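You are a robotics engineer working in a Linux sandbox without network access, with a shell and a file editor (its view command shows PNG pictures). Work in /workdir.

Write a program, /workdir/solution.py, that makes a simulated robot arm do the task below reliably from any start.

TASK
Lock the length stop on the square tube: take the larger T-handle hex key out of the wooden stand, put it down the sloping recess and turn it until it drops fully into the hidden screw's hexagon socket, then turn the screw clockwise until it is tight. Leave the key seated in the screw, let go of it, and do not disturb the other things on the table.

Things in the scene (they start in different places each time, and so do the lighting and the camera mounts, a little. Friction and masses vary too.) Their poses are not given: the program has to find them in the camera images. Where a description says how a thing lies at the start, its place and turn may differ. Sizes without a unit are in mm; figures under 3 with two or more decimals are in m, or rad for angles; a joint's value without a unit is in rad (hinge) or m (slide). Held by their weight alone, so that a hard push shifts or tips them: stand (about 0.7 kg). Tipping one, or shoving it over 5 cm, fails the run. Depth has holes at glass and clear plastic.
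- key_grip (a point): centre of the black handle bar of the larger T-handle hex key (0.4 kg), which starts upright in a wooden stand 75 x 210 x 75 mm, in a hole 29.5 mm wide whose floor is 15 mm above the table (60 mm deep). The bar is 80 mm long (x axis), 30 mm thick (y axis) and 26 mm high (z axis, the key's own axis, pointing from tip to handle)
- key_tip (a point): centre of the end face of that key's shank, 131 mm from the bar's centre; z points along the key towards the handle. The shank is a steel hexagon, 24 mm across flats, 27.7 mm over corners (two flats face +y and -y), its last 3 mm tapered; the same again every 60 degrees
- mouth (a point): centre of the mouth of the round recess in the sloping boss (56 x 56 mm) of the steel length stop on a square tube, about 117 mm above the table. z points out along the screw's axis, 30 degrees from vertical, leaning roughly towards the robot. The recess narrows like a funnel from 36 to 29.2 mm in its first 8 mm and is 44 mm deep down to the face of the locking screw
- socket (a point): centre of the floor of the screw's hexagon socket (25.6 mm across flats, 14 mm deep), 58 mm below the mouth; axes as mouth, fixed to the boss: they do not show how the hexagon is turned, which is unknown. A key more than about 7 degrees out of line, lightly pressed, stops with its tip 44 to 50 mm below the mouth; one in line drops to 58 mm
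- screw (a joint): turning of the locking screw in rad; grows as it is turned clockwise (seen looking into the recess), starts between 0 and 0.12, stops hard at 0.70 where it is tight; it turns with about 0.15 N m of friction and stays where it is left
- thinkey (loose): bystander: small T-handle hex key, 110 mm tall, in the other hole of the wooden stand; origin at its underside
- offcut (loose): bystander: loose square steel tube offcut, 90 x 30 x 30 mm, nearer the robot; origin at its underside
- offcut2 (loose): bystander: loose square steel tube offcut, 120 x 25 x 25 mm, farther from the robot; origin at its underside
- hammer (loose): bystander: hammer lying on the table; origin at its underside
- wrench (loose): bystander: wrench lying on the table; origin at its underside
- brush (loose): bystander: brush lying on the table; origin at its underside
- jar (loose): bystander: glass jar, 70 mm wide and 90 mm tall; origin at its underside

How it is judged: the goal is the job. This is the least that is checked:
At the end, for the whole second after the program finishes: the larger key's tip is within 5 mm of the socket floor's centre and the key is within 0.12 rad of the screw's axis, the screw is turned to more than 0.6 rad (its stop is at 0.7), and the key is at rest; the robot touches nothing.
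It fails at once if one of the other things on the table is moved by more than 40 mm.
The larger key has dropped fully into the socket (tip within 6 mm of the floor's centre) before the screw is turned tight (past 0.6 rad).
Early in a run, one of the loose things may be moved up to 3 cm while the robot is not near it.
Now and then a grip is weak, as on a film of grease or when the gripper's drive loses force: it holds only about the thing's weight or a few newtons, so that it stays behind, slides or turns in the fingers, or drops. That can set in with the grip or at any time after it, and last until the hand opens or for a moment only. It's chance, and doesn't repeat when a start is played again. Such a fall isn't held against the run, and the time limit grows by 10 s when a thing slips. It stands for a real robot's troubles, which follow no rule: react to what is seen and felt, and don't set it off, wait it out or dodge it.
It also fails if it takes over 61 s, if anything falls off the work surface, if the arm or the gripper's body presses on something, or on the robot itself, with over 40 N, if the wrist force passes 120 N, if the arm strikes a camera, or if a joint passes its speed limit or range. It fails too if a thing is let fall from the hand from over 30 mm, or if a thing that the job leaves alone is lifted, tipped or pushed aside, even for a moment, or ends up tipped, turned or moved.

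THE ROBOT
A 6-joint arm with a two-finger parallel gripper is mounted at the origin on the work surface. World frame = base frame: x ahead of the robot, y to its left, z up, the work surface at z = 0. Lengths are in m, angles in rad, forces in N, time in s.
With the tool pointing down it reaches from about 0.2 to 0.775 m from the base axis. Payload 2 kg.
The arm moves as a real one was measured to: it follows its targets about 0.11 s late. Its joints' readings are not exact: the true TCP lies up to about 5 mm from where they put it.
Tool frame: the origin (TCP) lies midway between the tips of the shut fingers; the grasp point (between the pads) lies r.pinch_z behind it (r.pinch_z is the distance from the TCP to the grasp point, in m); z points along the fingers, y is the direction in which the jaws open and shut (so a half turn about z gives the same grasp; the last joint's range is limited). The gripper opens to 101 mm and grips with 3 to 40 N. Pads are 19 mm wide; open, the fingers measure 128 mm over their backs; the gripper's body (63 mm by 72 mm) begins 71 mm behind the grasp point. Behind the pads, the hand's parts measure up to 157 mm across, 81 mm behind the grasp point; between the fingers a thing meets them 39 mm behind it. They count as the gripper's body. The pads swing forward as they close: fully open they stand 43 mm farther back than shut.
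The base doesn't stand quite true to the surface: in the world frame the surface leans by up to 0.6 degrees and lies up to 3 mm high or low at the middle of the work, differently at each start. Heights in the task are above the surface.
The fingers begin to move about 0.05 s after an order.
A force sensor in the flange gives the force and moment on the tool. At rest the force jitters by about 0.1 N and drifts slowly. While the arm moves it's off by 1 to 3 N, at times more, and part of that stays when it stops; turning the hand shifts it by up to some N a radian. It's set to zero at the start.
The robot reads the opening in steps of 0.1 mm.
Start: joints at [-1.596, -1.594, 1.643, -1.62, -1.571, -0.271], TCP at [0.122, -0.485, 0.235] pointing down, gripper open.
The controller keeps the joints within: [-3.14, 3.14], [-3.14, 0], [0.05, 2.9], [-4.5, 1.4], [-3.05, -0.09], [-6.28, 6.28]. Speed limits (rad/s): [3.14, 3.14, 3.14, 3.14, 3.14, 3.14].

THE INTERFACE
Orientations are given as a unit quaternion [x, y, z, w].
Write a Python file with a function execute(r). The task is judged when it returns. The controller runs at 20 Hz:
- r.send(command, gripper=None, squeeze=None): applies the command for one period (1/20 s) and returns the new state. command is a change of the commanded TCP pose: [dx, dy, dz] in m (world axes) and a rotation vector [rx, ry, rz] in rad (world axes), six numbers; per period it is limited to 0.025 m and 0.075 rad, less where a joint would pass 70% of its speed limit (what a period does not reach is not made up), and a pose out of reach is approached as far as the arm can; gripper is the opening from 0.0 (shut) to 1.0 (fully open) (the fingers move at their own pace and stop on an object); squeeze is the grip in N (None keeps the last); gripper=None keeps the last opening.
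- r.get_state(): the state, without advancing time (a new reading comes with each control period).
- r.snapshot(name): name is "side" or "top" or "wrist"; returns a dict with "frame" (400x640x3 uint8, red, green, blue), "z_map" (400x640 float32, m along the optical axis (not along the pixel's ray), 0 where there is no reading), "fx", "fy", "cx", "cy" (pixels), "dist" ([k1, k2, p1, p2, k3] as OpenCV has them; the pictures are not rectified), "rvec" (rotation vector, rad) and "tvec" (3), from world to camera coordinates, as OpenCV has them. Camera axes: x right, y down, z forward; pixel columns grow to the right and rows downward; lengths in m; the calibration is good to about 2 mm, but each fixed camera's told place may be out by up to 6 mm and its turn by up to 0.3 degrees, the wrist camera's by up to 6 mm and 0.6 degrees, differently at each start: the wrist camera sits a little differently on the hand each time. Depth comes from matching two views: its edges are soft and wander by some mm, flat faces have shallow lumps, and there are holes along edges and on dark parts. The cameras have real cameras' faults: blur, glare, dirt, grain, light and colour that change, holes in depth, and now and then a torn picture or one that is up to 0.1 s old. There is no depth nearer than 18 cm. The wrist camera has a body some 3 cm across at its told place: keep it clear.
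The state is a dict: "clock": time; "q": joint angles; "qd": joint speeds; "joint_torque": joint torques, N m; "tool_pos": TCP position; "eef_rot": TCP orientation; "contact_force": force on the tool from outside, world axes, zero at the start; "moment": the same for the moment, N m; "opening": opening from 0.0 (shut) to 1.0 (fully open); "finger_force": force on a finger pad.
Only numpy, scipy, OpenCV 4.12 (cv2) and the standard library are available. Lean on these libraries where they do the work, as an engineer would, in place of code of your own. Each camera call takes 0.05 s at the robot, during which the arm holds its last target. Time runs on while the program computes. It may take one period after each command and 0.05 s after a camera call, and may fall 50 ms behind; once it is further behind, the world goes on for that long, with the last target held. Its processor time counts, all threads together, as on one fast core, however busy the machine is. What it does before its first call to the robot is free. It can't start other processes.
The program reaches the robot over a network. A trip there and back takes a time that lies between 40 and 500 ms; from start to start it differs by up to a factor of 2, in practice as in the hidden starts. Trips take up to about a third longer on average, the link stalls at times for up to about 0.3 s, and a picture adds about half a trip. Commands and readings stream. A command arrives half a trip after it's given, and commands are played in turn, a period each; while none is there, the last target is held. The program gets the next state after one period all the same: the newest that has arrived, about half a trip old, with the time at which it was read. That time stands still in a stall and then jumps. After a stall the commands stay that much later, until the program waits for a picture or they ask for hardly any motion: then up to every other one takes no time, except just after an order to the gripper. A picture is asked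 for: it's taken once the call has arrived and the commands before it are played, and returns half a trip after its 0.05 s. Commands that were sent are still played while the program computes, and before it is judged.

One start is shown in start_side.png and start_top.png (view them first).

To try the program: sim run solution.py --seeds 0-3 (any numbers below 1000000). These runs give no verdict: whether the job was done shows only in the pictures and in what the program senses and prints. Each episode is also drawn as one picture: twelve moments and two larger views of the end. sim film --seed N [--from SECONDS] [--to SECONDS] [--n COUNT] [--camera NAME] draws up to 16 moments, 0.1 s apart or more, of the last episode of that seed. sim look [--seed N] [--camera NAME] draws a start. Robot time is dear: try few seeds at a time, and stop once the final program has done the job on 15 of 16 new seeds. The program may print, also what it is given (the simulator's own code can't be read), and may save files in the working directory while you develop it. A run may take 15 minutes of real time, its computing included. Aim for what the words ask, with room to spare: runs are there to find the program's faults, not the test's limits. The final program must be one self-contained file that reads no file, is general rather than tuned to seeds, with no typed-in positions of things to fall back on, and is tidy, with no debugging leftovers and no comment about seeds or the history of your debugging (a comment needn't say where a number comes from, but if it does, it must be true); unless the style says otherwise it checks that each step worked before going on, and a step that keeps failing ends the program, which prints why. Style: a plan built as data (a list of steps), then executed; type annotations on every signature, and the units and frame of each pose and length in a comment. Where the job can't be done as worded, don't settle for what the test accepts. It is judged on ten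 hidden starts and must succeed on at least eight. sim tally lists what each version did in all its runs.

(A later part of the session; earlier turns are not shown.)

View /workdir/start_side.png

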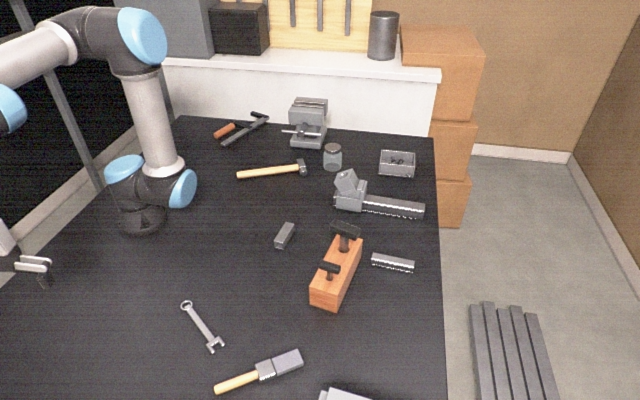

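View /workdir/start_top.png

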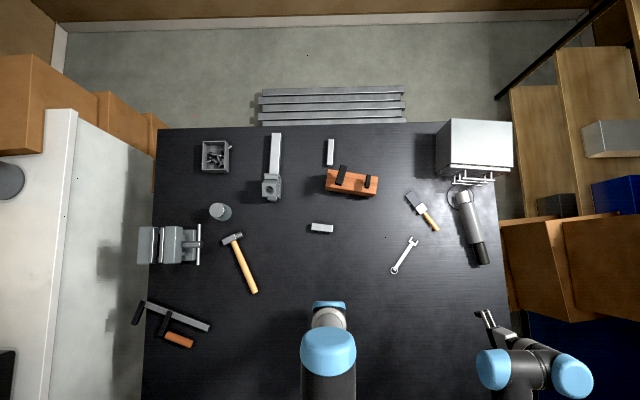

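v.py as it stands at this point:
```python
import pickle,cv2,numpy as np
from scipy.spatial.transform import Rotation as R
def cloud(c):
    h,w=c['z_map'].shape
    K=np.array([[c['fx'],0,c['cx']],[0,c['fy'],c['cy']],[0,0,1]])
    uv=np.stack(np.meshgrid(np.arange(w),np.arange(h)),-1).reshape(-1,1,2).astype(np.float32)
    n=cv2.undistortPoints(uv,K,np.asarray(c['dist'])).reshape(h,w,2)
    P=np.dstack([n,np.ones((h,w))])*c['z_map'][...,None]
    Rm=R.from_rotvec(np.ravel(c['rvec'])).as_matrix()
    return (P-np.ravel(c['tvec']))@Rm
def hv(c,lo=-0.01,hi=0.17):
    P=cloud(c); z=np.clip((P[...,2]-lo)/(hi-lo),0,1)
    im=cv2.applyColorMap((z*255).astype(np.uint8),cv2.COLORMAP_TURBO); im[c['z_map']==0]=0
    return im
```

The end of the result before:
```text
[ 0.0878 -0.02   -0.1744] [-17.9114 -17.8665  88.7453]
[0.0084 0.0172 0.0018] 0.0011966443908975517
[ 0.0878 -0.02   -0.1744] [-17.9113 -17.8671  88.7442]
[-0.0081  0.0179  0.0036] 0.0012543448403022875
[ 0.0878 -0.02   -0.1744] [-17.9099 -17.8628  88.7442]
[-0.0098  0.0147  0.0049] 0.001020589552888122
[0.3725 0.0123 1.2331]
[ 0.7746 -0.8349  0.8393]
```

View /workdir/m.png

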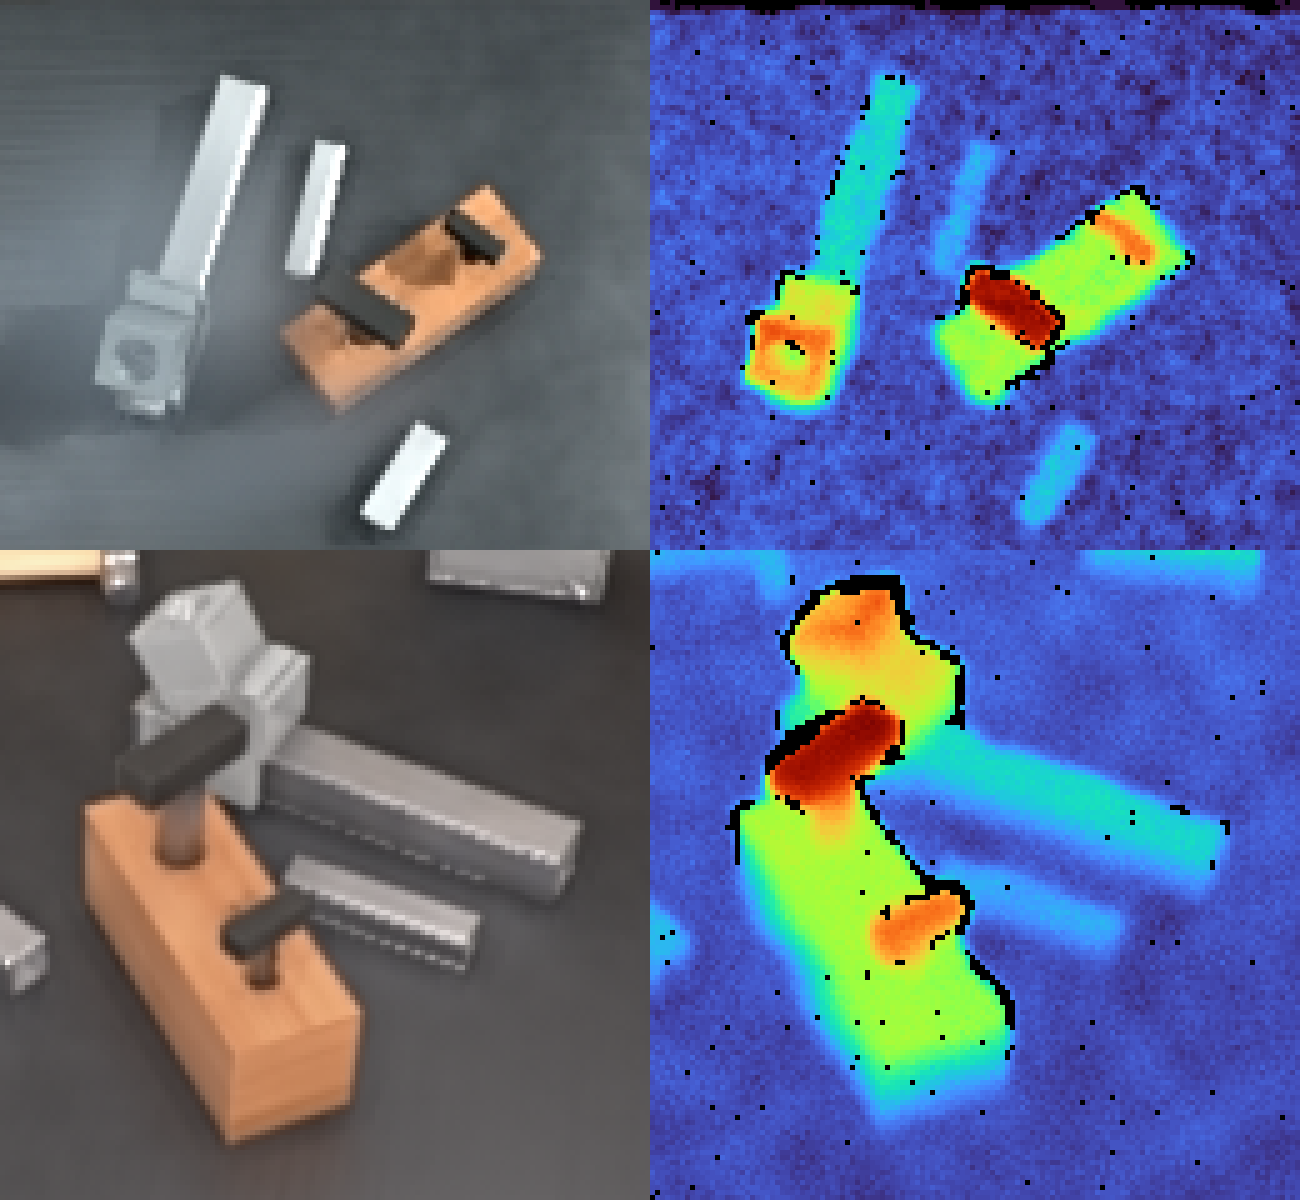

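```bash
cd /workdir; cat > ex2.py <<'E'
import numpy as np, pickle, cv2, os
from scipy.spatial.transform import Rotation as R
def cloud(c):
    h,w=c['z_map'].shape
    K=np.array([[c['fx'],0,c['cx']],[0,c['fy'],c['cy']],[0,0,1]])
    uv=np.stack(np.meshgrid(np.arange(w),np.arange(h)),-1).reshape(-1,1,2).astype(np.float32)
    n=cv2.undistortPoints(uv,K,np.asarray(c['dist'])).reshape(h,w,2)
    P=np.dstack([n,np.ones((h,w))])*c['z_map'][...,None]
    Rm=R.from_rotvec(np.ravel(c['rvec'])).as_matrix()
    return (P-np.ravel(c['tvec']))@Rm
def coarse(c):
    P=cloud(c); ok=(c['z_map']>0)&(P[...,0]>0.2)&(np.hypot(P[...,0],P[...,1])<0.8)
    z0=np.median(P[ok&(abs(P[...,2])<0.02)][:,2]); H=P[...,2]-z0
    m=cv2.morphologyEx((ok&(H>0.102)).astype(np.uint8),cv2.MORPH_OPEN,np.ones((2,2),np.uint8))
    n,L=cv2.connectedComponents(m); key=boss=None
    for i in range(1,n):
        p=P[L==i]
        if len(p)<40: continue
        h=np.percentile(p[:,2]-z0,80); p=p[p[:,2]-z0>h-0.028]
        (x,y),(a,b),t=cv2.minAreaRect((p[:,:2]*1000).astype(np.float32))
        if a<b: a,b,t=b,a,t+90
        print('blob',len(p),round(x),round(y),round(a),round(b),round(t),round(h,3))
        if abs(h-.16)<.015 and 60<a<100 and b<45: key=(np.array([x/1e3,y/1e3,z0+.159]),np.radians(t))
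        if abs(h-.123)<.012 and 40<b and a<85:
            k=np.linalg.lstsq(np.c_[p[:,:2]-p[:,:2].mean(0),np.ones(len(p))],p[:,2],rcond=None)[0]
            boss=(np.array([x/1e3,y/1e3,z0+.117]),np.arctan2(-k[1],-k[0]))
    return key,boss
def frame(z,x):
    z=z/np.linalg.norm(z); x=x-z*(x@z); x/=np.linalg.norm(x); return R.from_matrix(np.c_[x,np.cross(z,x),z])
def execute(r):
    out={}; s=r.get_state()
    def snap(k,n='wrist'): out[k]=(r.snapshot(n),r.get_state())
    snap('top','top'); snap('side','side'); snap('w0')
    key,boss=coarse(out['top'][0]); print(key,boss)
    p=np.array(s['tool_pos']); Q=R.from_quat(s['eef_rot']); log=[]
    def go(p1,Q1,T=None,g=None):
        nonlocal p,Q
        p0=p.copy(); Q0=Q; rv=(Q1*Q0.inv()).as_rotvec()
        T=T or max(0.5,np.linalg.norm(p1-p0)/0.25,np.linalg.norm(rv)/0.9)
        n=int(T*20)+1
        for i in range(1,n+1):
            u=i/n; u=u*u*(3-2*u)
            pn=p0+(p1-p0)*u; Qn=R.from_rotvec(rv*u)*Q0
            st=r.send(np.r_[pn-p,(Qn*Q.inv()).as_rotvec()],gripper=g); p,Q=pn,Qn; log.append((p,Q.as_quat(),st))
    def wait(n,g=None,sq=None):
        for i in range(n): log.append((p,Q.as_quat(),r.send(np.zeros(6),gripper=g,squeeze=sq)))
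    m,az=boss; d=np.array([np.cos(az),np.sin(az),0]); a=d*.5+np.array([0,0,.866]); dn=np.array([0,0,-1.])
    go(np.array([0.35,-0.25,0.28]),R.from_rotvec([0,0,-0.8])*Q,g=0.0)
    QA=frame(dn,d); cam=np.array([0.0878,-0.02,-0.1744])
    go(m+a*0.26-QA.apply(cam),QA); wait(6); snap('A')
    QB=frame(-a,d); go(m+a*0.10,QB,g=1.0); wait(6); snap('B')
    QC=R.from_rotvec(a*np.pi/2)*QB; go(m+a*0.07,QC); wait(6); snap('C')
    k,t=key; b=np.array([np.cos(t),np.sin(t),0]); b*=np.sign(b@QC.apply([1,0,0])+b@d)
    QK=frame(dn,b); go(k+[0,0,0.07],QK); wait(6); snap('K')
    go(k+[0,0,-0.026],QK); wait(4); snap('K2'); wait(30,0.0,40); snap('G')
    go(k+[0,0,0.06],QK,1.5); wait(6); snap('H'); snap('Hs','side'); snap('Ht','top')
    print(r.get_state())
    out['log']=log
    pickle.dump(out,open('data/ex2_%d.pkl'%len([f for f in os.listdir('data') if f.startswith('ex2')]),'wb'))
E
python3 -c "
import ex2,pickle
print(ex2.coarse(pickle.load(open('data/ex1.pkl','rb'))['top'][0]))" && sim run ex2.py --seeds 1-2; ls data
```

```text
blob 56 536 -55 351 49 165 0.122
blob 133 514 -11 280 61 3 0.16
blob 144 510 88 306 67 41 0.124
blob 1092 431 360 694 132 91 0.166
blob 113 269 22 187 88 20 0.219
blob 520 270 31 183 99 18 0.617
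(None, None)
seed 1: stopped at 0.42 s: the program stopped with an error, or used up its computing time (0.42 s)
  peaks (forces smoothed over 0.04 s; joint_speed as a share of its limit): {'wrist_N': 0.02, 'joint_speed': 0.0}
  printed:
    Traceback (most recent call last):
      File "/workdir/ex2.py", line 47, in execute
        m,az=boss; d=np.array([np.cos(az),np.sin(az),0]); a=d*.5+np.array([0,0,.866]); dn=np.array([0,0,-1.])
        ^^^^
    TypeError: cannot unpack non-iterable NoneType object
    blob 118 515 -54 340 60 161 0.124
    blob 105 503 113 318 58 21 0.159
    blob 42 502 45 276 29 0 0.121
    blob 992 420 371 678 130 92 0.166
    blob 128 201 17 71 3 90 0.572
    None None
seed 2: stopped at 0.60 s: the program stopped with an error, or used up its computing time (0.6 s)
  peaks (forces smoothed over 0.04 s; joint_speed as a share of its limit): {'wrist_N': 0.02, 'joint_speed': 0.0}
  printed:
    Traceback (most recent call last):
      File "/workdir/ex2.py", line 47, in execute
        m,az=boss; d=np.array([np.cos(az),np.sin(az),0]); a=d*.5+np.array([0,0,.866]); dn=np.array([0,0,-1.])
        ^^^^
    TypeError: cannot unpack non-iterable NoneType object
    blob 135 523 131 366 64 40 0.123
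    blob 102 512 -46 340 32 156 0.161
    blob 41 502 -88 373 42 131 0.125
    blob 1076 426 371 667 133 91 0.167
    blob 100 263 30 184 80 27 0.221
    blob 418 259 35 186 90 27 0.617
    None None
2 run
ex1.pkl
```

```bash
cd /workdir; sed -i 's/m=cv2.morphologyEx((ok&(H>0.102)).astype(np.uint8),cv2.MORPH_OPEN,np.ones((2,2),np.uint8))/m=(ok\&(H>0.104)).astype(np.uint8)/; s/abs(h-.16)<.015 and 60<a<100 and b<45/abs(h-.16)<.015 and 60<a<100 and b<52/' ex2.py
python3 -c "
import ex2,pickle
print(ex2.coarse(pickle.load(open('data/ex1.pkl','rb'))['top'][0]))"
```

```text
blob 57 696 -93 55 21 43 0.121
blob 138 635 -1 74 32 54 0.158
blob 153 604 172 57 56 75 0.123
blob 1130 428 631 147 143 85 0.166
blob 107 206 -2 91 12 90 0.218
blob 519 206 10 108 12 90 0.613
((array([ 0.63487946, -0.00122378,  0.16381042]), np.float64(0.9430814015380045)), (array([0.60359601, 0.17219914, 0.12181042]), np.float64(-3.088716989693239)))
```

```bash
cd /workdir; sed -i 's/boss=(np.array(\[x\/1e3,y\/1e3,z0+.117\]),np.arctan2(-k\[1\],-k\[0\]))/az=np.degrees(np.arctan2(-k[1],-k[0])); az+=(t-az+45)%90-45; boss=(np.array([x\/1e3,y\/1e3,z0+.117]),np.radians(az))/' ex2.py; sim run ex2.py --seeds 1-2; ls data
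```

```text
seed 1: ran (15.9 s, 0.05 s of it while the program computed)
  peaks (forces smoothed over 0.04 s; joint_speed as a share of its limit): {'wrist_N': 5.65, 'joint_speed': 0.54}
  printed:
    blob 115 653 -104 57 53 16 0.122
    blob 118 632 160 72 31 165 0.158
    blob 49 623 47 50 17 152 0.121
    blob 1023 413 639 148 132 92 0.165
    blob 131 201 22 78 3 90 0.569
    (array([0.63189178, 0.16010823, 0.15760707]), np.float64(2.883242325718405)) (array([ 0.6531073 , -0.1039954 ,  0.11560707]), np.float64(-2.863492189916323))
    {'clock': 14.5667, 'q': array([ 0.041124, -1.219428,  1.248288, -1.598448, -1.570764,  3.44106 ]), 'qd': array([ 0.00172221,  0.00012966, -0.0013764 ,  0.00030275,  0.00068814,
            0.00191253]), 'joint_torque': array([ -0.1445039 , -40.13767648, -24.64456882,  -2.9461273 ,
             0.07824588,   0.06959817]), 'tool_pos': array([0.63166276, 0.16011533, 0.21710448]), 'eef_rot': array([ 1.28812747e-01,  9.91668751e-01, -8.64602458e-05, -5.98163228e-04]), 'contact_force': array([-9.85578792,  4.60095802, -4.69848241]), 'moment': array([0.02667026, 0.09149993, 0.02107949]), 'finger_force': 35.938283911418694, 'opening': 0.28809523809523807}
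seed 2: ran (16.7 s, 0.07 s of it while the program computed)
  peaks (forces smoothed over 0.04 s; joint_speed as a share of its limit): {'wrist_N': 4.14, 'joint_speed': 0.54}
  printed:
    blob 139 644 235 58 58 64 0.124
    blob 113 639 -103 80 28 165 0.159
    blob 51 617 -211 50 23 16 0.124
    blob 1096 424 629 145 138 88 0.166
    blob 81 206 -2 90 10 90 0.219
    blob 415 204 8 107 9 90 0.613
    (array([ 0.63865405, -0.10332938,  0.16366201]), np.float64(2.883079207101638)) (array([0.64398779, 0.23480267, 0.12166201]), np.float64(-3.5954184062617514))
    {'clock': 15.3583, 'q': array([-0.369048, -1.232268,  1.250196, -1.587756, -1.5708  ,  3.031068]), 'qd': array([-0.00047776,  0.00071817, -0.00224942, -0.00149362,  0.0037697 ,
           -0.00235391]), 'joint_torque': array([-2.75277086e-01, -3.95339659e+01, -2.43888244e+01, -2.71204862e+00,
            2.32722268e-02, -1.08773040e-02]), 'tool_pos': array([ 0.63849057, -0.1032759 ,  0.22325781]), 'eef_rot': array([ 1.28901995e-01,  9.91657220e-01,  1.13202362e-04, -4.70747040e-04]), 'contact_force': array([-3.58291765, -0.47850241, -4.44043865]), 'moment': array([-0.02456767, -0.04154975,  0.05018394]), 'finger_force': 36.415861748441785, 'opening': 0.28095238095238095}
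seed 1 drawn, picture: /workdir/pics/film_5_1.png
seed 2 drawn, picture: /workdir/pics/film_5_2.png
2 run
ex1.pkl
ex2_0.pkl
ex2_1.pkl
```

```bash
cd /workdir; python3 -c "
from v import *
for j in range(2):
  o=pickle.load(open(f'data/ex2_{j}.pkl','rb'))
  cv2.imwrite(f'm{j}.png',np.vstack([np.hstack([o[n][0]['frame'][...,::-1],hv(o[n][0],0.03,0.17)]) for n in ['A','B','C','K']]))
  cv2.imwrite(f'n{j}.png',np.vstack([np.hstack([o[n][0]['frame'][...,::-1],hv(o[n][0],0.03,0.27)]) for n in ['K2','G','H','Hs']]))
"
```

View /workdir/m0.png

View /workdir/n0.png

View /workdir/m1.png

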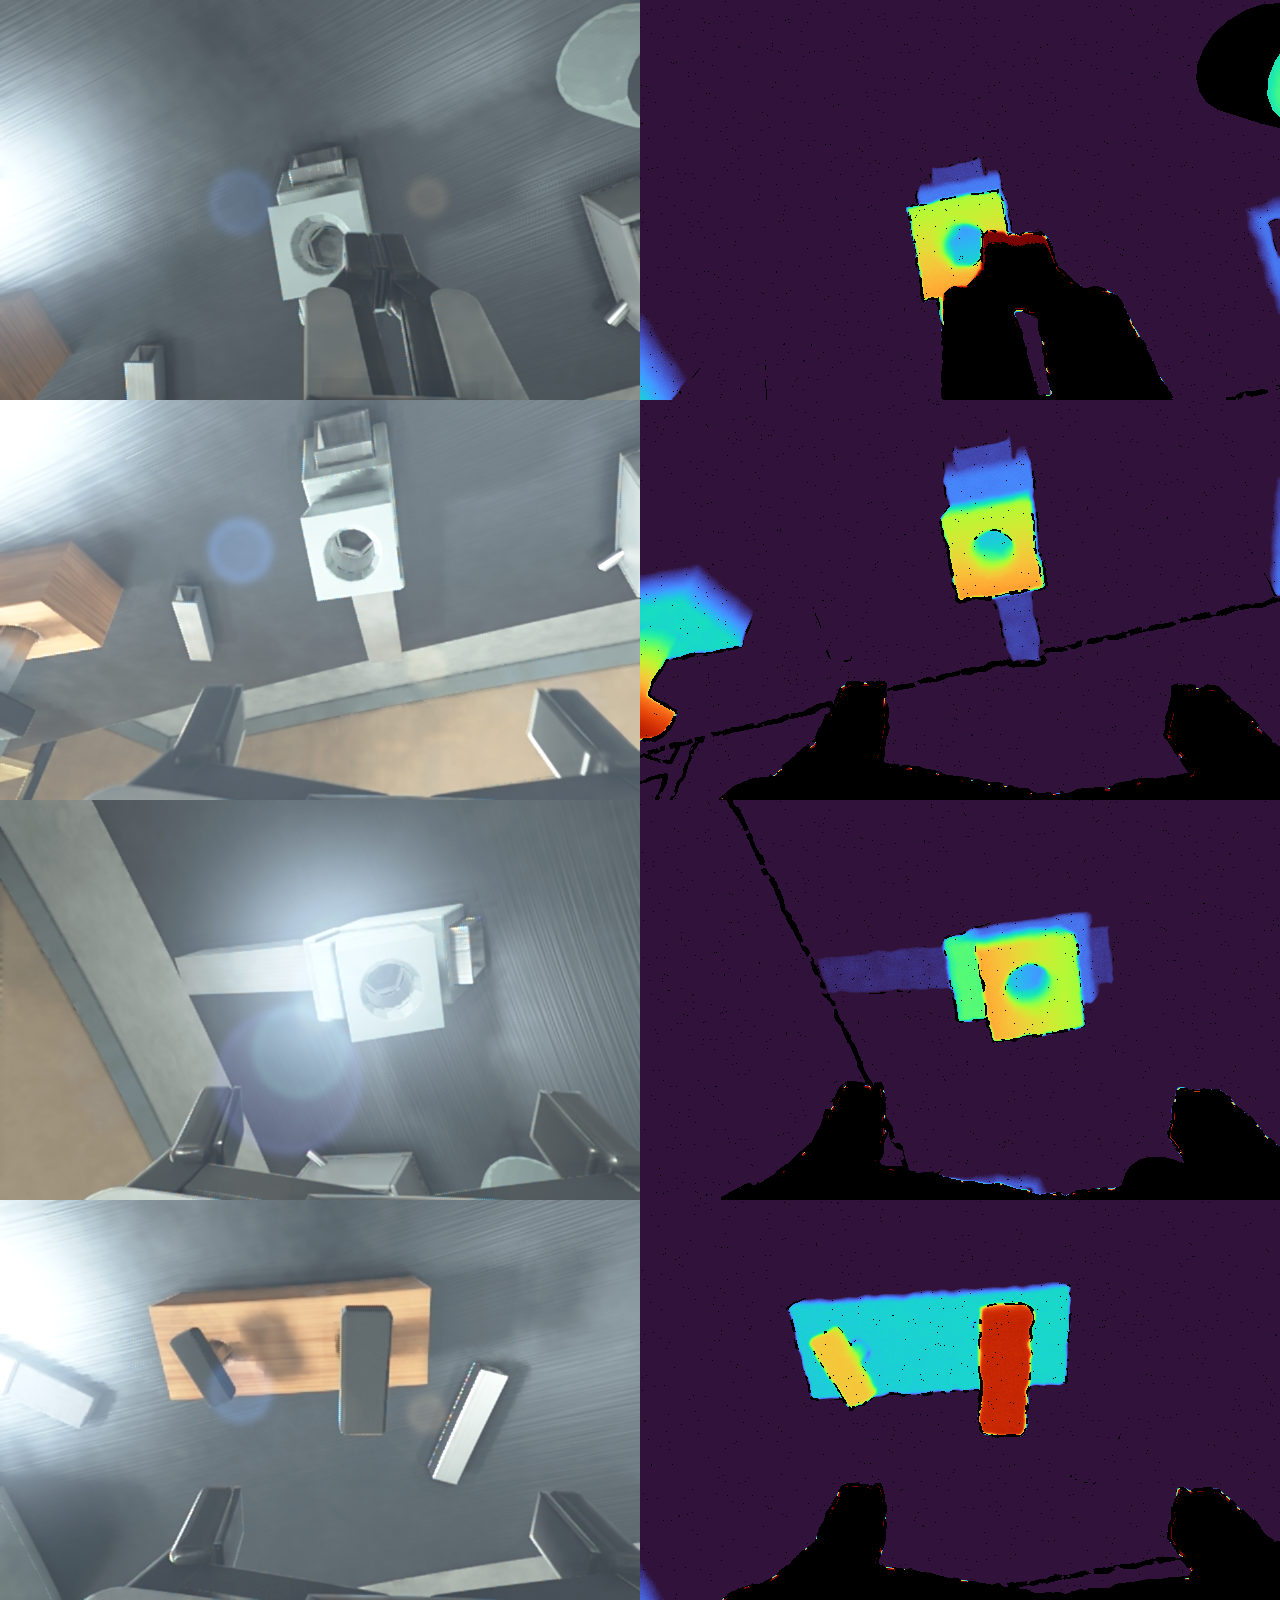

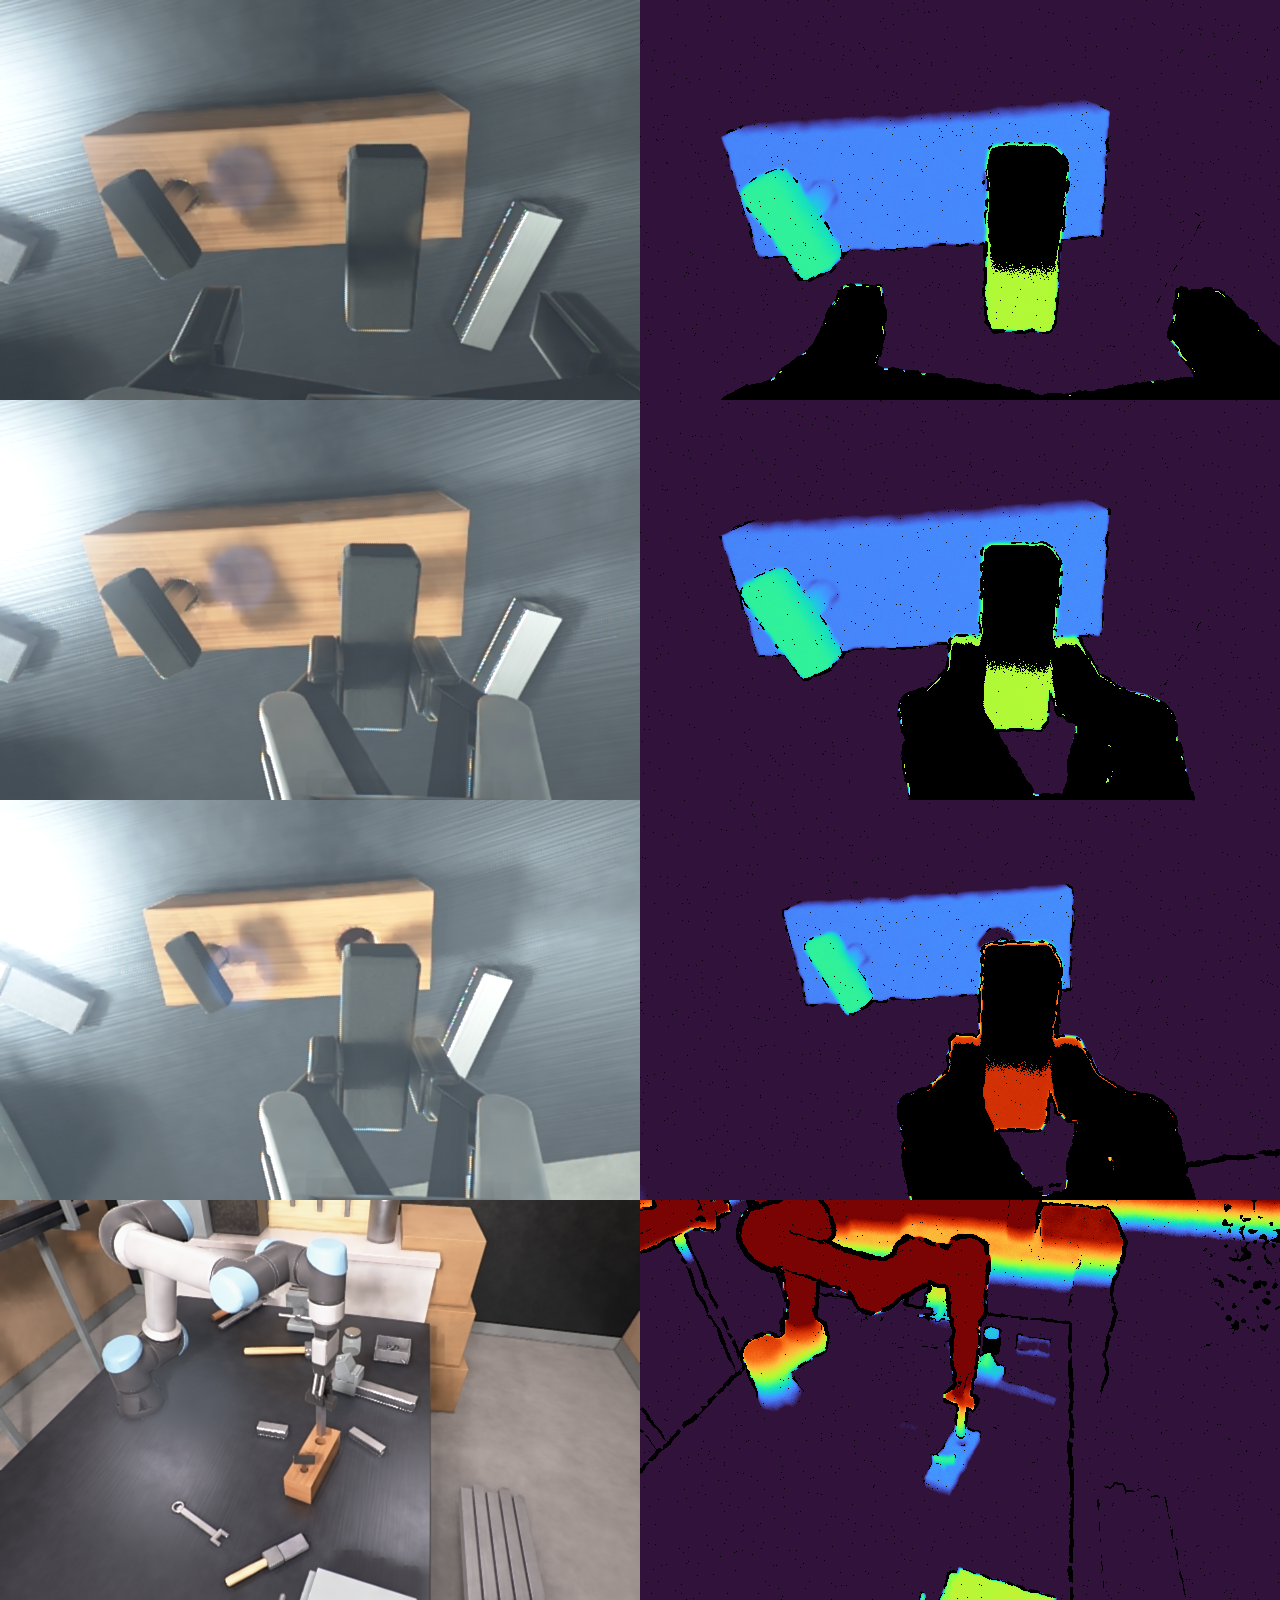

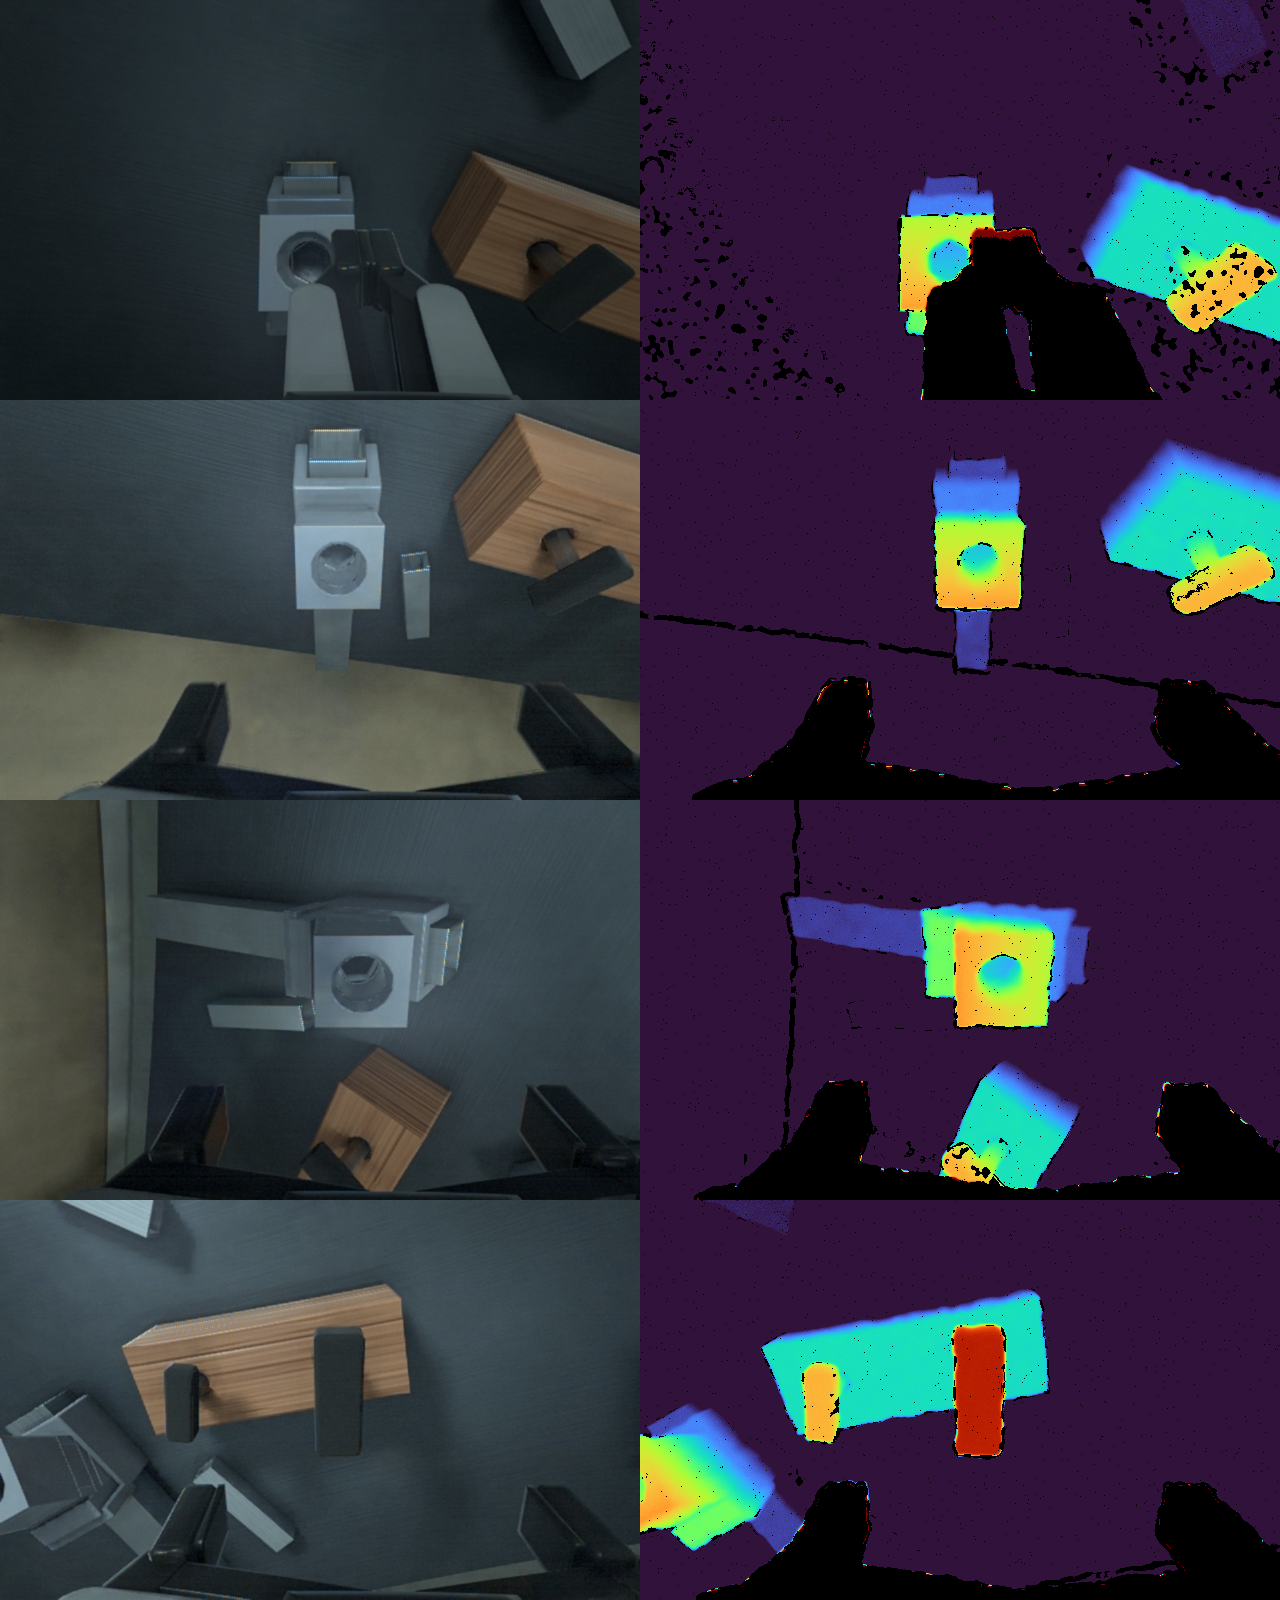

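```bash
cd /workdir; cat > p.py <<'E'
from v import *
import time
from scipy.optimize import least_squares
from scipy.special import expit
from ex2 import coarse, frame
np.set_printoptions(precision=4,suppress=True,linewidth=200)
def eye(c): return -R.from_rotvec(np.ravel(c['rvec'])).inv().apply(np.ravel(c['tvec']))
def bar(u,v): return np.maximum(abs(u)-.039,abs(v)-.014)
def boss(u,v): return np.maximum(np.maximum(abs(u),abs(v))-.028,.018-np.hypot(u,v))
def fit(c,p,Q,sdf,dbg=None):
    P=cloud(c)[c['z_map']>0]; e=eye(c)
    ray=(P-e); ray/=np.linalg.norm(ray,axis=1)[:,None]; d=(p-e)/np.linalg.norm(p-e)
    P=P[ray@d>np.cos(0.07/np.linalg.norm(p-e))]
    for it,tol in enumerate([0.018,0.004,0.003]):
        L=Q.inv().apply(P-p); m=(sdf(L[:,0],L[:,1])<-0.003)&(abs(L[:,2])<tol)
        A=np.c_[L[m,:2],np.ones(m.sum())]
        k=least_squares(lambda k:A@k-L[m,2],[0,0,np.median(L[m,2])],loss='cauchy',f_scale=0.001).x
        n=Q.apply([-k[0],-k[1],1]); p=p+Q.apply([0,0,k[2]]); Q=frame(n,Q.apply([1,0,0]))
        L=Q.inv().apply(P-p); E=Q.inv().apply(e-p)
        uv=(E+(L-E)*(E[2]/(E[2]-L[:,2]))[:,None])[:,:2]
        m=(L[:,2]<0.004)&(sdf(*uv.T)<0.012); uv=uv[m]; lab=L[m,2]>-0.0025
        def res(x):
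            cs,sn=np.cos(x[2]),np.sin(x[2]); w=uv-x[:2]
            return expit(-sdf(cs*w[:,0]+sn*w[:,1],cs*w[:,1]-sn*w[:,0])/(0.003 if it==0 else 0.001))-lab
        s=least_squares(res,[0,0,0],x_scale=[.001,.001,.03],ftol=1e-4); x=s.x
        p=p+Q.apply([x[0],x[1],0]); Q=Q*R.from_rotvec([0,0,x[2]])
    if dbg is not None:
        im=np.zeros((400,400,3),np.uint8); q=((uv-x[:2])*4000+200).astype(int).clip(0,399)
        for (a,b),l,rr in zip(q,lab,res(x)): cv2.circle(im,(a,b),1,(0,0,255) if abs(rr)>.5 else ((255,255,255) if l else (90,60,0)),-1)
        dbg.append(im)
    return p,Q,np.mean(abs(res(x))>.5)
if __name__=='__main__':
  dbg=[]
  for j in range(2):
    o=pickle.load(open(f'data/ex2_{j}.pkl','rb')); key,bs=coarse(o['top'][0]); m,az=bs
    d=np.array([np.cos(az),np.sin(az),0]); a=d*.5+np.array([0,0,.866])
    for n in 'ABC':
        t=time.time(); p,Q,e=fit(o[n][0],m,frame(a,d),boss,dbg); z=Q.apply([0,0,1]); y=Q.apply([0,1,0]); s=o[n][1]
        print(n,p,'tilt',np.degrees(np.arccos(z[2])),'az',np.degrees(np.arctan2(z[1],z[0])),'az sq',np.degrees(np.arctan2(-y[0],y[1])),e,time.time()-t,R.from_quat(s['eef_rot']).inv().apply(p-s['tool_pos']))
    k,t=key
    p,Q,e=fit(o['K'][0],k,R.from_rotvec([0,0,t]),bar,dbg); print(p,Q.as_euler('xyz',degrees=True),e)
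    for p,q,s in o['log'][-75::3]: print(s['clock'],p,s['tool_pos'],s['contact_force'],s['moment'],round(s['opening']*101,1),round(s['finger_force'],1))
  cv2.imwrite('m.png',np.vstack([np.hstack(dbg[:4]),np.hstack(dbg[4:])]))
E
python3 p.py
```

View /workdir/m.png

```text
blob 139 644 235 58 58 64 0.124
blob 113 639 -103 80 28 165 0.159
blob 51 617 -211 50 23 16 0.124
blob 1096 424 629 145 138 88 0.166
blob 81 206 -2 90 10 90 0.219
blob 415 204 8 107 9 90 0.613
A [0.6336 0.24   0.1162] tilt 29.78469378392467 az 167.35078552933544 az sq 166.73229725972396 0.04848586527975841 0.4671962261199951 [-0.0306 -0.0199  0.0563]
B [0.6314 0.2393 0.1171] tilt 29.429880615283118 az 166.19142822146318 az sq 167.40991287339045 0.05444205562105555 0.30126142501831055 [ 0.0138 -0.0015  0.0973]
C [0.6269 0.2427 0.1141] tilt 29.29791280909851 az 166.55697301684864 az sq 165.71823722586257 0.04884943743992763 0.3525269031524658 [0.0004 0.0201 0.0672]
[ 0.6353 -0.0972  0.1558] [ -0.8186  -0.3849 164.6817] 0.038100208768267224
10.7667 [ 0.6387 -0.1033  0.1552] [ 0.639  -0.1035  0.2016] [-3.1616  0.1276  1.1702] [ 0.0005 -0.0306  0.0541] 101.0 0.0
10.9167 [ 0.6387 -0.1033  0.1377] [ 0.6388 -0.1034  0.1653] [-3.8642 -0.883   0.6481] [-0.0067 -0.0119  0.0362] 101.0 0.0
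11.0667 [ 0.6387 -0.1033  0.1377] [ 0.6383 -0.1032  0.1412] [-4.2123 -0.7301 -0.5254] [ 0.0018 -0.015   0.0458] 101.0 0.0
11.4 [ 0.6387 -0.1033  0.1377] [ 0.6386 -0.1033  0.1377] [-3.6214 -0.4141  0.7303] [ 0.0053 -0.0248  0.0569] 101.0 0.0
11.55 [ 0.6387 -0.1033  0.1377] [ 0.6386 -0.1033  0.1377] [-3.8271 -0.5427  0.8005] [ 0.0078 -0.0208  0.0393] 92.6 0.0
11.6833 [ 0.6387 -0.1033  0.1377] [ 0.6386 -0.1033  0.1377] [-3.9    -0.8991  0.4872] [ 0.003  -0.0238  0.0528] 77.7 0.0
11.85 [ 0.6387 -0.1033  0.1377] [ 0.6386 -0.1033  0.1377] [-3.7878 -0.6409  0.7904] [ 0.0164 -0.0259  0.0494] 51.7 0.0
11.9833 [ 0.6387 -0.1033  0.1377] [ 0.6387 -0.1033  0.1377] [-3.4688 -0.0966  0.9405] [ 0.1531 -0.0862  0.0495] 31.3 0.1
12.15 [ 0.6387 -0.1033  0.1377] [ 0.6389 -0.1033  0.1381] [-2.9988 -0.1537  3.9122] [ 0.309  -0.0775  0.0497] 28.5 35.8
12.3 [ 0.6387 -0.1033  0.1377] [ 0.6389 -0.1033  0.1381] [-3.091  -0.1731  3.7146] [ 0.2949 -0.0745  0.0442] 28.5 35.8
12.45 [ 0.6387 -0.1033  0.1377] [ 0.6389 -0.1033  0.1381] [-3.0112 -0.3519  3.4769] [ 0.3026 -0.0786  0.0396] 28.5 35.8
12.6 [ 0.6387 -0.1033  0.1377] [ 0.6389 -0.1033  0.1381] [-3.1431 -0.4786  3.4831] [ 0.3078 -0.082   0.0329] 28.5 35.8
12.75 [ 0.6387 -0.1033  0.1377] [ 0.6389 -0.1033  0.1381] [-3.0119 -0.3026  3.5621] [ 0.3096 -0.0823  0.0349] 28.5 35.8
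13.1 [ 0.6387 -0.1033  0.1387] [ 0.6389 -0.1033  0.1381] [-3.0935 -0.2933  3.8632] [ 0.3024 -0.078   0.0379] 28.5 35.8
13.2417 [ 0.6387 -0.1033  0.1437] [ 0.6386 -0.1032  0.1383] [-3.647  -0.6435 -3.4712] [ 0.1133 -0.0334  0.0451] 28.4 36.3
13.3833 [ 0.6387 -0.1033  0.1519] [ 0.6384 -0.1032  0.1414] [-3.868  -1.5835 -4.4838] [-0.0054 -0.0568  0.0469] 28.4 36.4
13.5417 [ 0.6387 -0.1033  0.1625] [ 0.6384 -0.1033  0.149 ] [-4.5192 -0.1691 -4.5013] [-0.0107 -0.0469  0.06  ] 28.4 36.4
13.7 [ 0.6387 -0.1033  0.1744] [ 0.6384 -0.1032  0.1596] [-3.8661 -1.6586 -4.6665] [-0.0079 -0.0298  0.0423] 28.4 36.4
13.85 [ 0.6387 -0.1033  0.1869] [ 0.6385 -0.1033  0.1713] [-3.2894 -1.6957 -4.4924] [ 0.0015 -0.0349  0.053 ] 28.4 36.4
13.9917 [ 0.6387 -0.1033  0.1989] [ 0.6385 -0.1033  0.1829] [-4.4393 -0.6063 -4.4559] [-0.0211 -0.037   0.0524] 28.4 36.4
14.15 [ 0.6387 -0.1033  0.2094] [ 0.6385 -0.1033  0.1957] [-2.4164 -0.8162 -3.5621] [-0.0116 -0.0356  0.0304] 28.4 36.4
14.3 [ 0.6387 -0.1033  0.2177] [ 0.6385 -0.1033  0.2067] [-3.2581  0.7547 -3.521 ] [-0.003  -0.0341  0.0626] 28.4 36.4
14.45 [ 0.6387 -0.1033  0.2226] [ 0.6385 -0.1033  0.2155] [-3.7821 -0.6587 -4.082 ] [-0.0097 -0.0409  0.0455] 28.4 36.4
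14.6 [ 0.6387 -0.1033  0.2237] [ 0.6385 -0.1033  0.2212] [-3.575   0.3661 -3.2537] [-0.0143 -0.0346  0.0474] 28.4 36.4
14.75 [ 0.6387 -0.1033  0.2237] [ 0.6385 -0.1033  0.2231] [-2.9875 -0.7472 -4.4354] [-0.0171 -0.0306  0.0436] 28.4 36.4
blob 115 653 -104 57 53 16 0.122
blob 118 632 160 72 31 165 0.158
blob 49 623 47 50 17 152 0.121
blob 1023 413 639 148 132 92 0.165
blob 131 201 22 78 3 90 0.569
A [ 0.6524 -0.1123  0.1169] tilt 29.34441412377337 az -163.31686512482742 az sq -163.95692644433728 0.042500458968239396 0.25533366203308105 [-0.0393 -0.0278  0.0494]
B [ 0.6497 -0.1148  0.1165] tilt 29.727457064648206 az -164.20559705135759 az sq -163.95399895655243 0.057240984544934176 0.297682523727417 [ 0.005  -0.0094  0.0962]
C [ 0.6504 -0.1102  0.1173] tilt 29.74311892882024 az -162.5680364806559 az sq -164.1311024510056 0.052143020857208344 0.3322598934173584 [0.0052 0.0029 0.0664]
[0.6351 0.1489 0.1586] [  0.6799  -0.4758 165.639 ] 0.03876085004489674
10.1167 [0.6319 0.1601 0.1491] [0.6323 0.1601 0.1902] [-8.9431  4.2411  1.0972] [0.014  0.0571 0.0031] 101.0 0.0
10.2667 [0.6319 0.1601 0.1316] [0.632  0.1601 0.1554] [-8.1574  3.1877  0.9935] [0.0113 0.0587 0.0213] 101.0 0.0
10.4167 [0.6319 0.1601 0.1316] [0.6315 0.1601 0.1341] [-9.4748  4.5479 -1.1812] [0.0205 0.0678 0.0236] 101.0 0.0
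10.7167 [0.6319 0.1601 0.1316] [0.6319 0.1601 0.1316] [-9.1167  5.084   0.2917] [ 0.0231  0.0609 -0.0021] 101.0 0.0
10.8667 [0.6319 0.1601 0.1316] [0.6319 0.1601 0.1316] [-8.9971  5.0321  0.203 ] [0.0243 0.0574 0.0173] 91.9 0.0
11.0167 [0.6319 0.1601 0.1316] [0.6319 0.1601 0.1316] [-8.8163  5.0718  0.4379] [0.0146 0.064  0.0036] 74.2 0.0
11.175 [0.6319 0.1601 0.1316] [0.6319 0.1601 0.1316] [-8.7201  4.9764  0.3501] [0.015  0.0646 0.0113] 48.8 0.0
11.325 [0.6319 0.1601 0.1316] [0.6321 0.1598 0.132 ] [-9.7141  1.1343  4.9488] [-1.5752  0.3897 -0.0202] 29.2 35.7
11.4667 [0.6319 0.1601 0.1316] [0.6321 0.1596 0.1321] [-9.5827  2.1995  5.0289] [-1.1343  0.4393 -0.0118] 29.2 34.7
11.6167 [0.6319 0.1601 0.1316] [0.6321 0.1596 0.1321] [-9.9572  2.2431  4.9265] [-1.1332  0.444  -0.019 ] 29.2 34.7
11.7667 [0.6319 0.1601 0.1316] [0.6321 0.1596 0.1321] [-9.7323  2.1116  5.1512] [-1.1397  0.4519 -0.0131] 29.2 34.7
11.9083 [0.6319 0.1601 0.1316] [0.6321 0.1596 0.1321] [-9.7802  2.2134  5.0705] [-1.1472  0.4369 -0.0196] 29.2 34.7
12.075 [0.6319 0.1601 0.1316] [0.6321 0.1596 0.1321] [-9.9216  2.0891  4.9567] [-1.1428  0.4494 -0.0144] 29.2 34.7
12.375 [0.6319 0.1601 0.1326] [0.6321 0.1596 0.1321] [-9.804   1.9991  4.9171] [-1.1346  0.4551 -0.015 ] 29.2 34.7
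12.525 [0.6319 0.1601 0.1376] [0.6317 0.1597 0.1325] [-9.2951  3.1716 -3.5599] [-0.5996  0.1316 -0.0096] 29.1 36.0
12.675 [0.6319 0.1601 0.1458] [0.6316 0.1599 0.1364] [-9.2157  4.2652 -3.4513] [-0.3778  0.0264  0.0081] 29.1 36.0
12.825 [0.6319 0.1601 0.1564] [0.6316 0.16   0.1439] [-8.8807  3.938  -4.5605] [-0.177  -0.0038  0.0133] 29.1 36.0
12.975 [0.6319 0.1601 0.1684] [0.6316 0.1601 0.1541] [-8.5838  4.0089 -3.9686] [-0.0583  0.054   0.0127] 29.1 35.9
13.125 [0.6319 0.1601 0.1808] [0.6316 0.1601 0.1658] [-9.108   4.8265 -4.171 ] [0.0159 0.0991 0.0306] 29.1 35.9
13.275 [0.6319 0.1601 0.1928] [0.6317 0.1601 0.1782] [-8.3745  5.2744 -4.6199] [0.0284 0.0765 0.0032] 29.1 35.9
13.425 [0.6319 0.1601 0.2034] [0.6317 0.1601 0.1903] [-8.8979  4.1931 -5.0507] [0.0301 0.0904 0.012 ] 29.1 35.9
13.5833 [0.6319 0.1601 0.2116] [0.6317 0.1601 0.2016] [-10.431    3.9501  -4.7323] [0.023  0.084  0.0262] 29.1 35.9
13.7333 [0.6319 0.1601 0.2166] [0.6317 0.1601 0.2101] [-9.5035  5.0344 -4.8566] [ 0.0337  0.0865 -0.0026] 29.1 35.9
13.8667 [0.6319 0.1601 0.2176] [0.6317 0.1601 0.2151] [-9.1118  5.0657 -5.106 ] [0.0316 0.0862 0.0185] 29.1 35.9
14.025 [0.6319 0.1601 0.2176] [0.6317 0.1601 0.217 ] [-9.3703  4.4268 -5.0682] [0.0176 0.0861 0.0152] 29.1 35.9
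```

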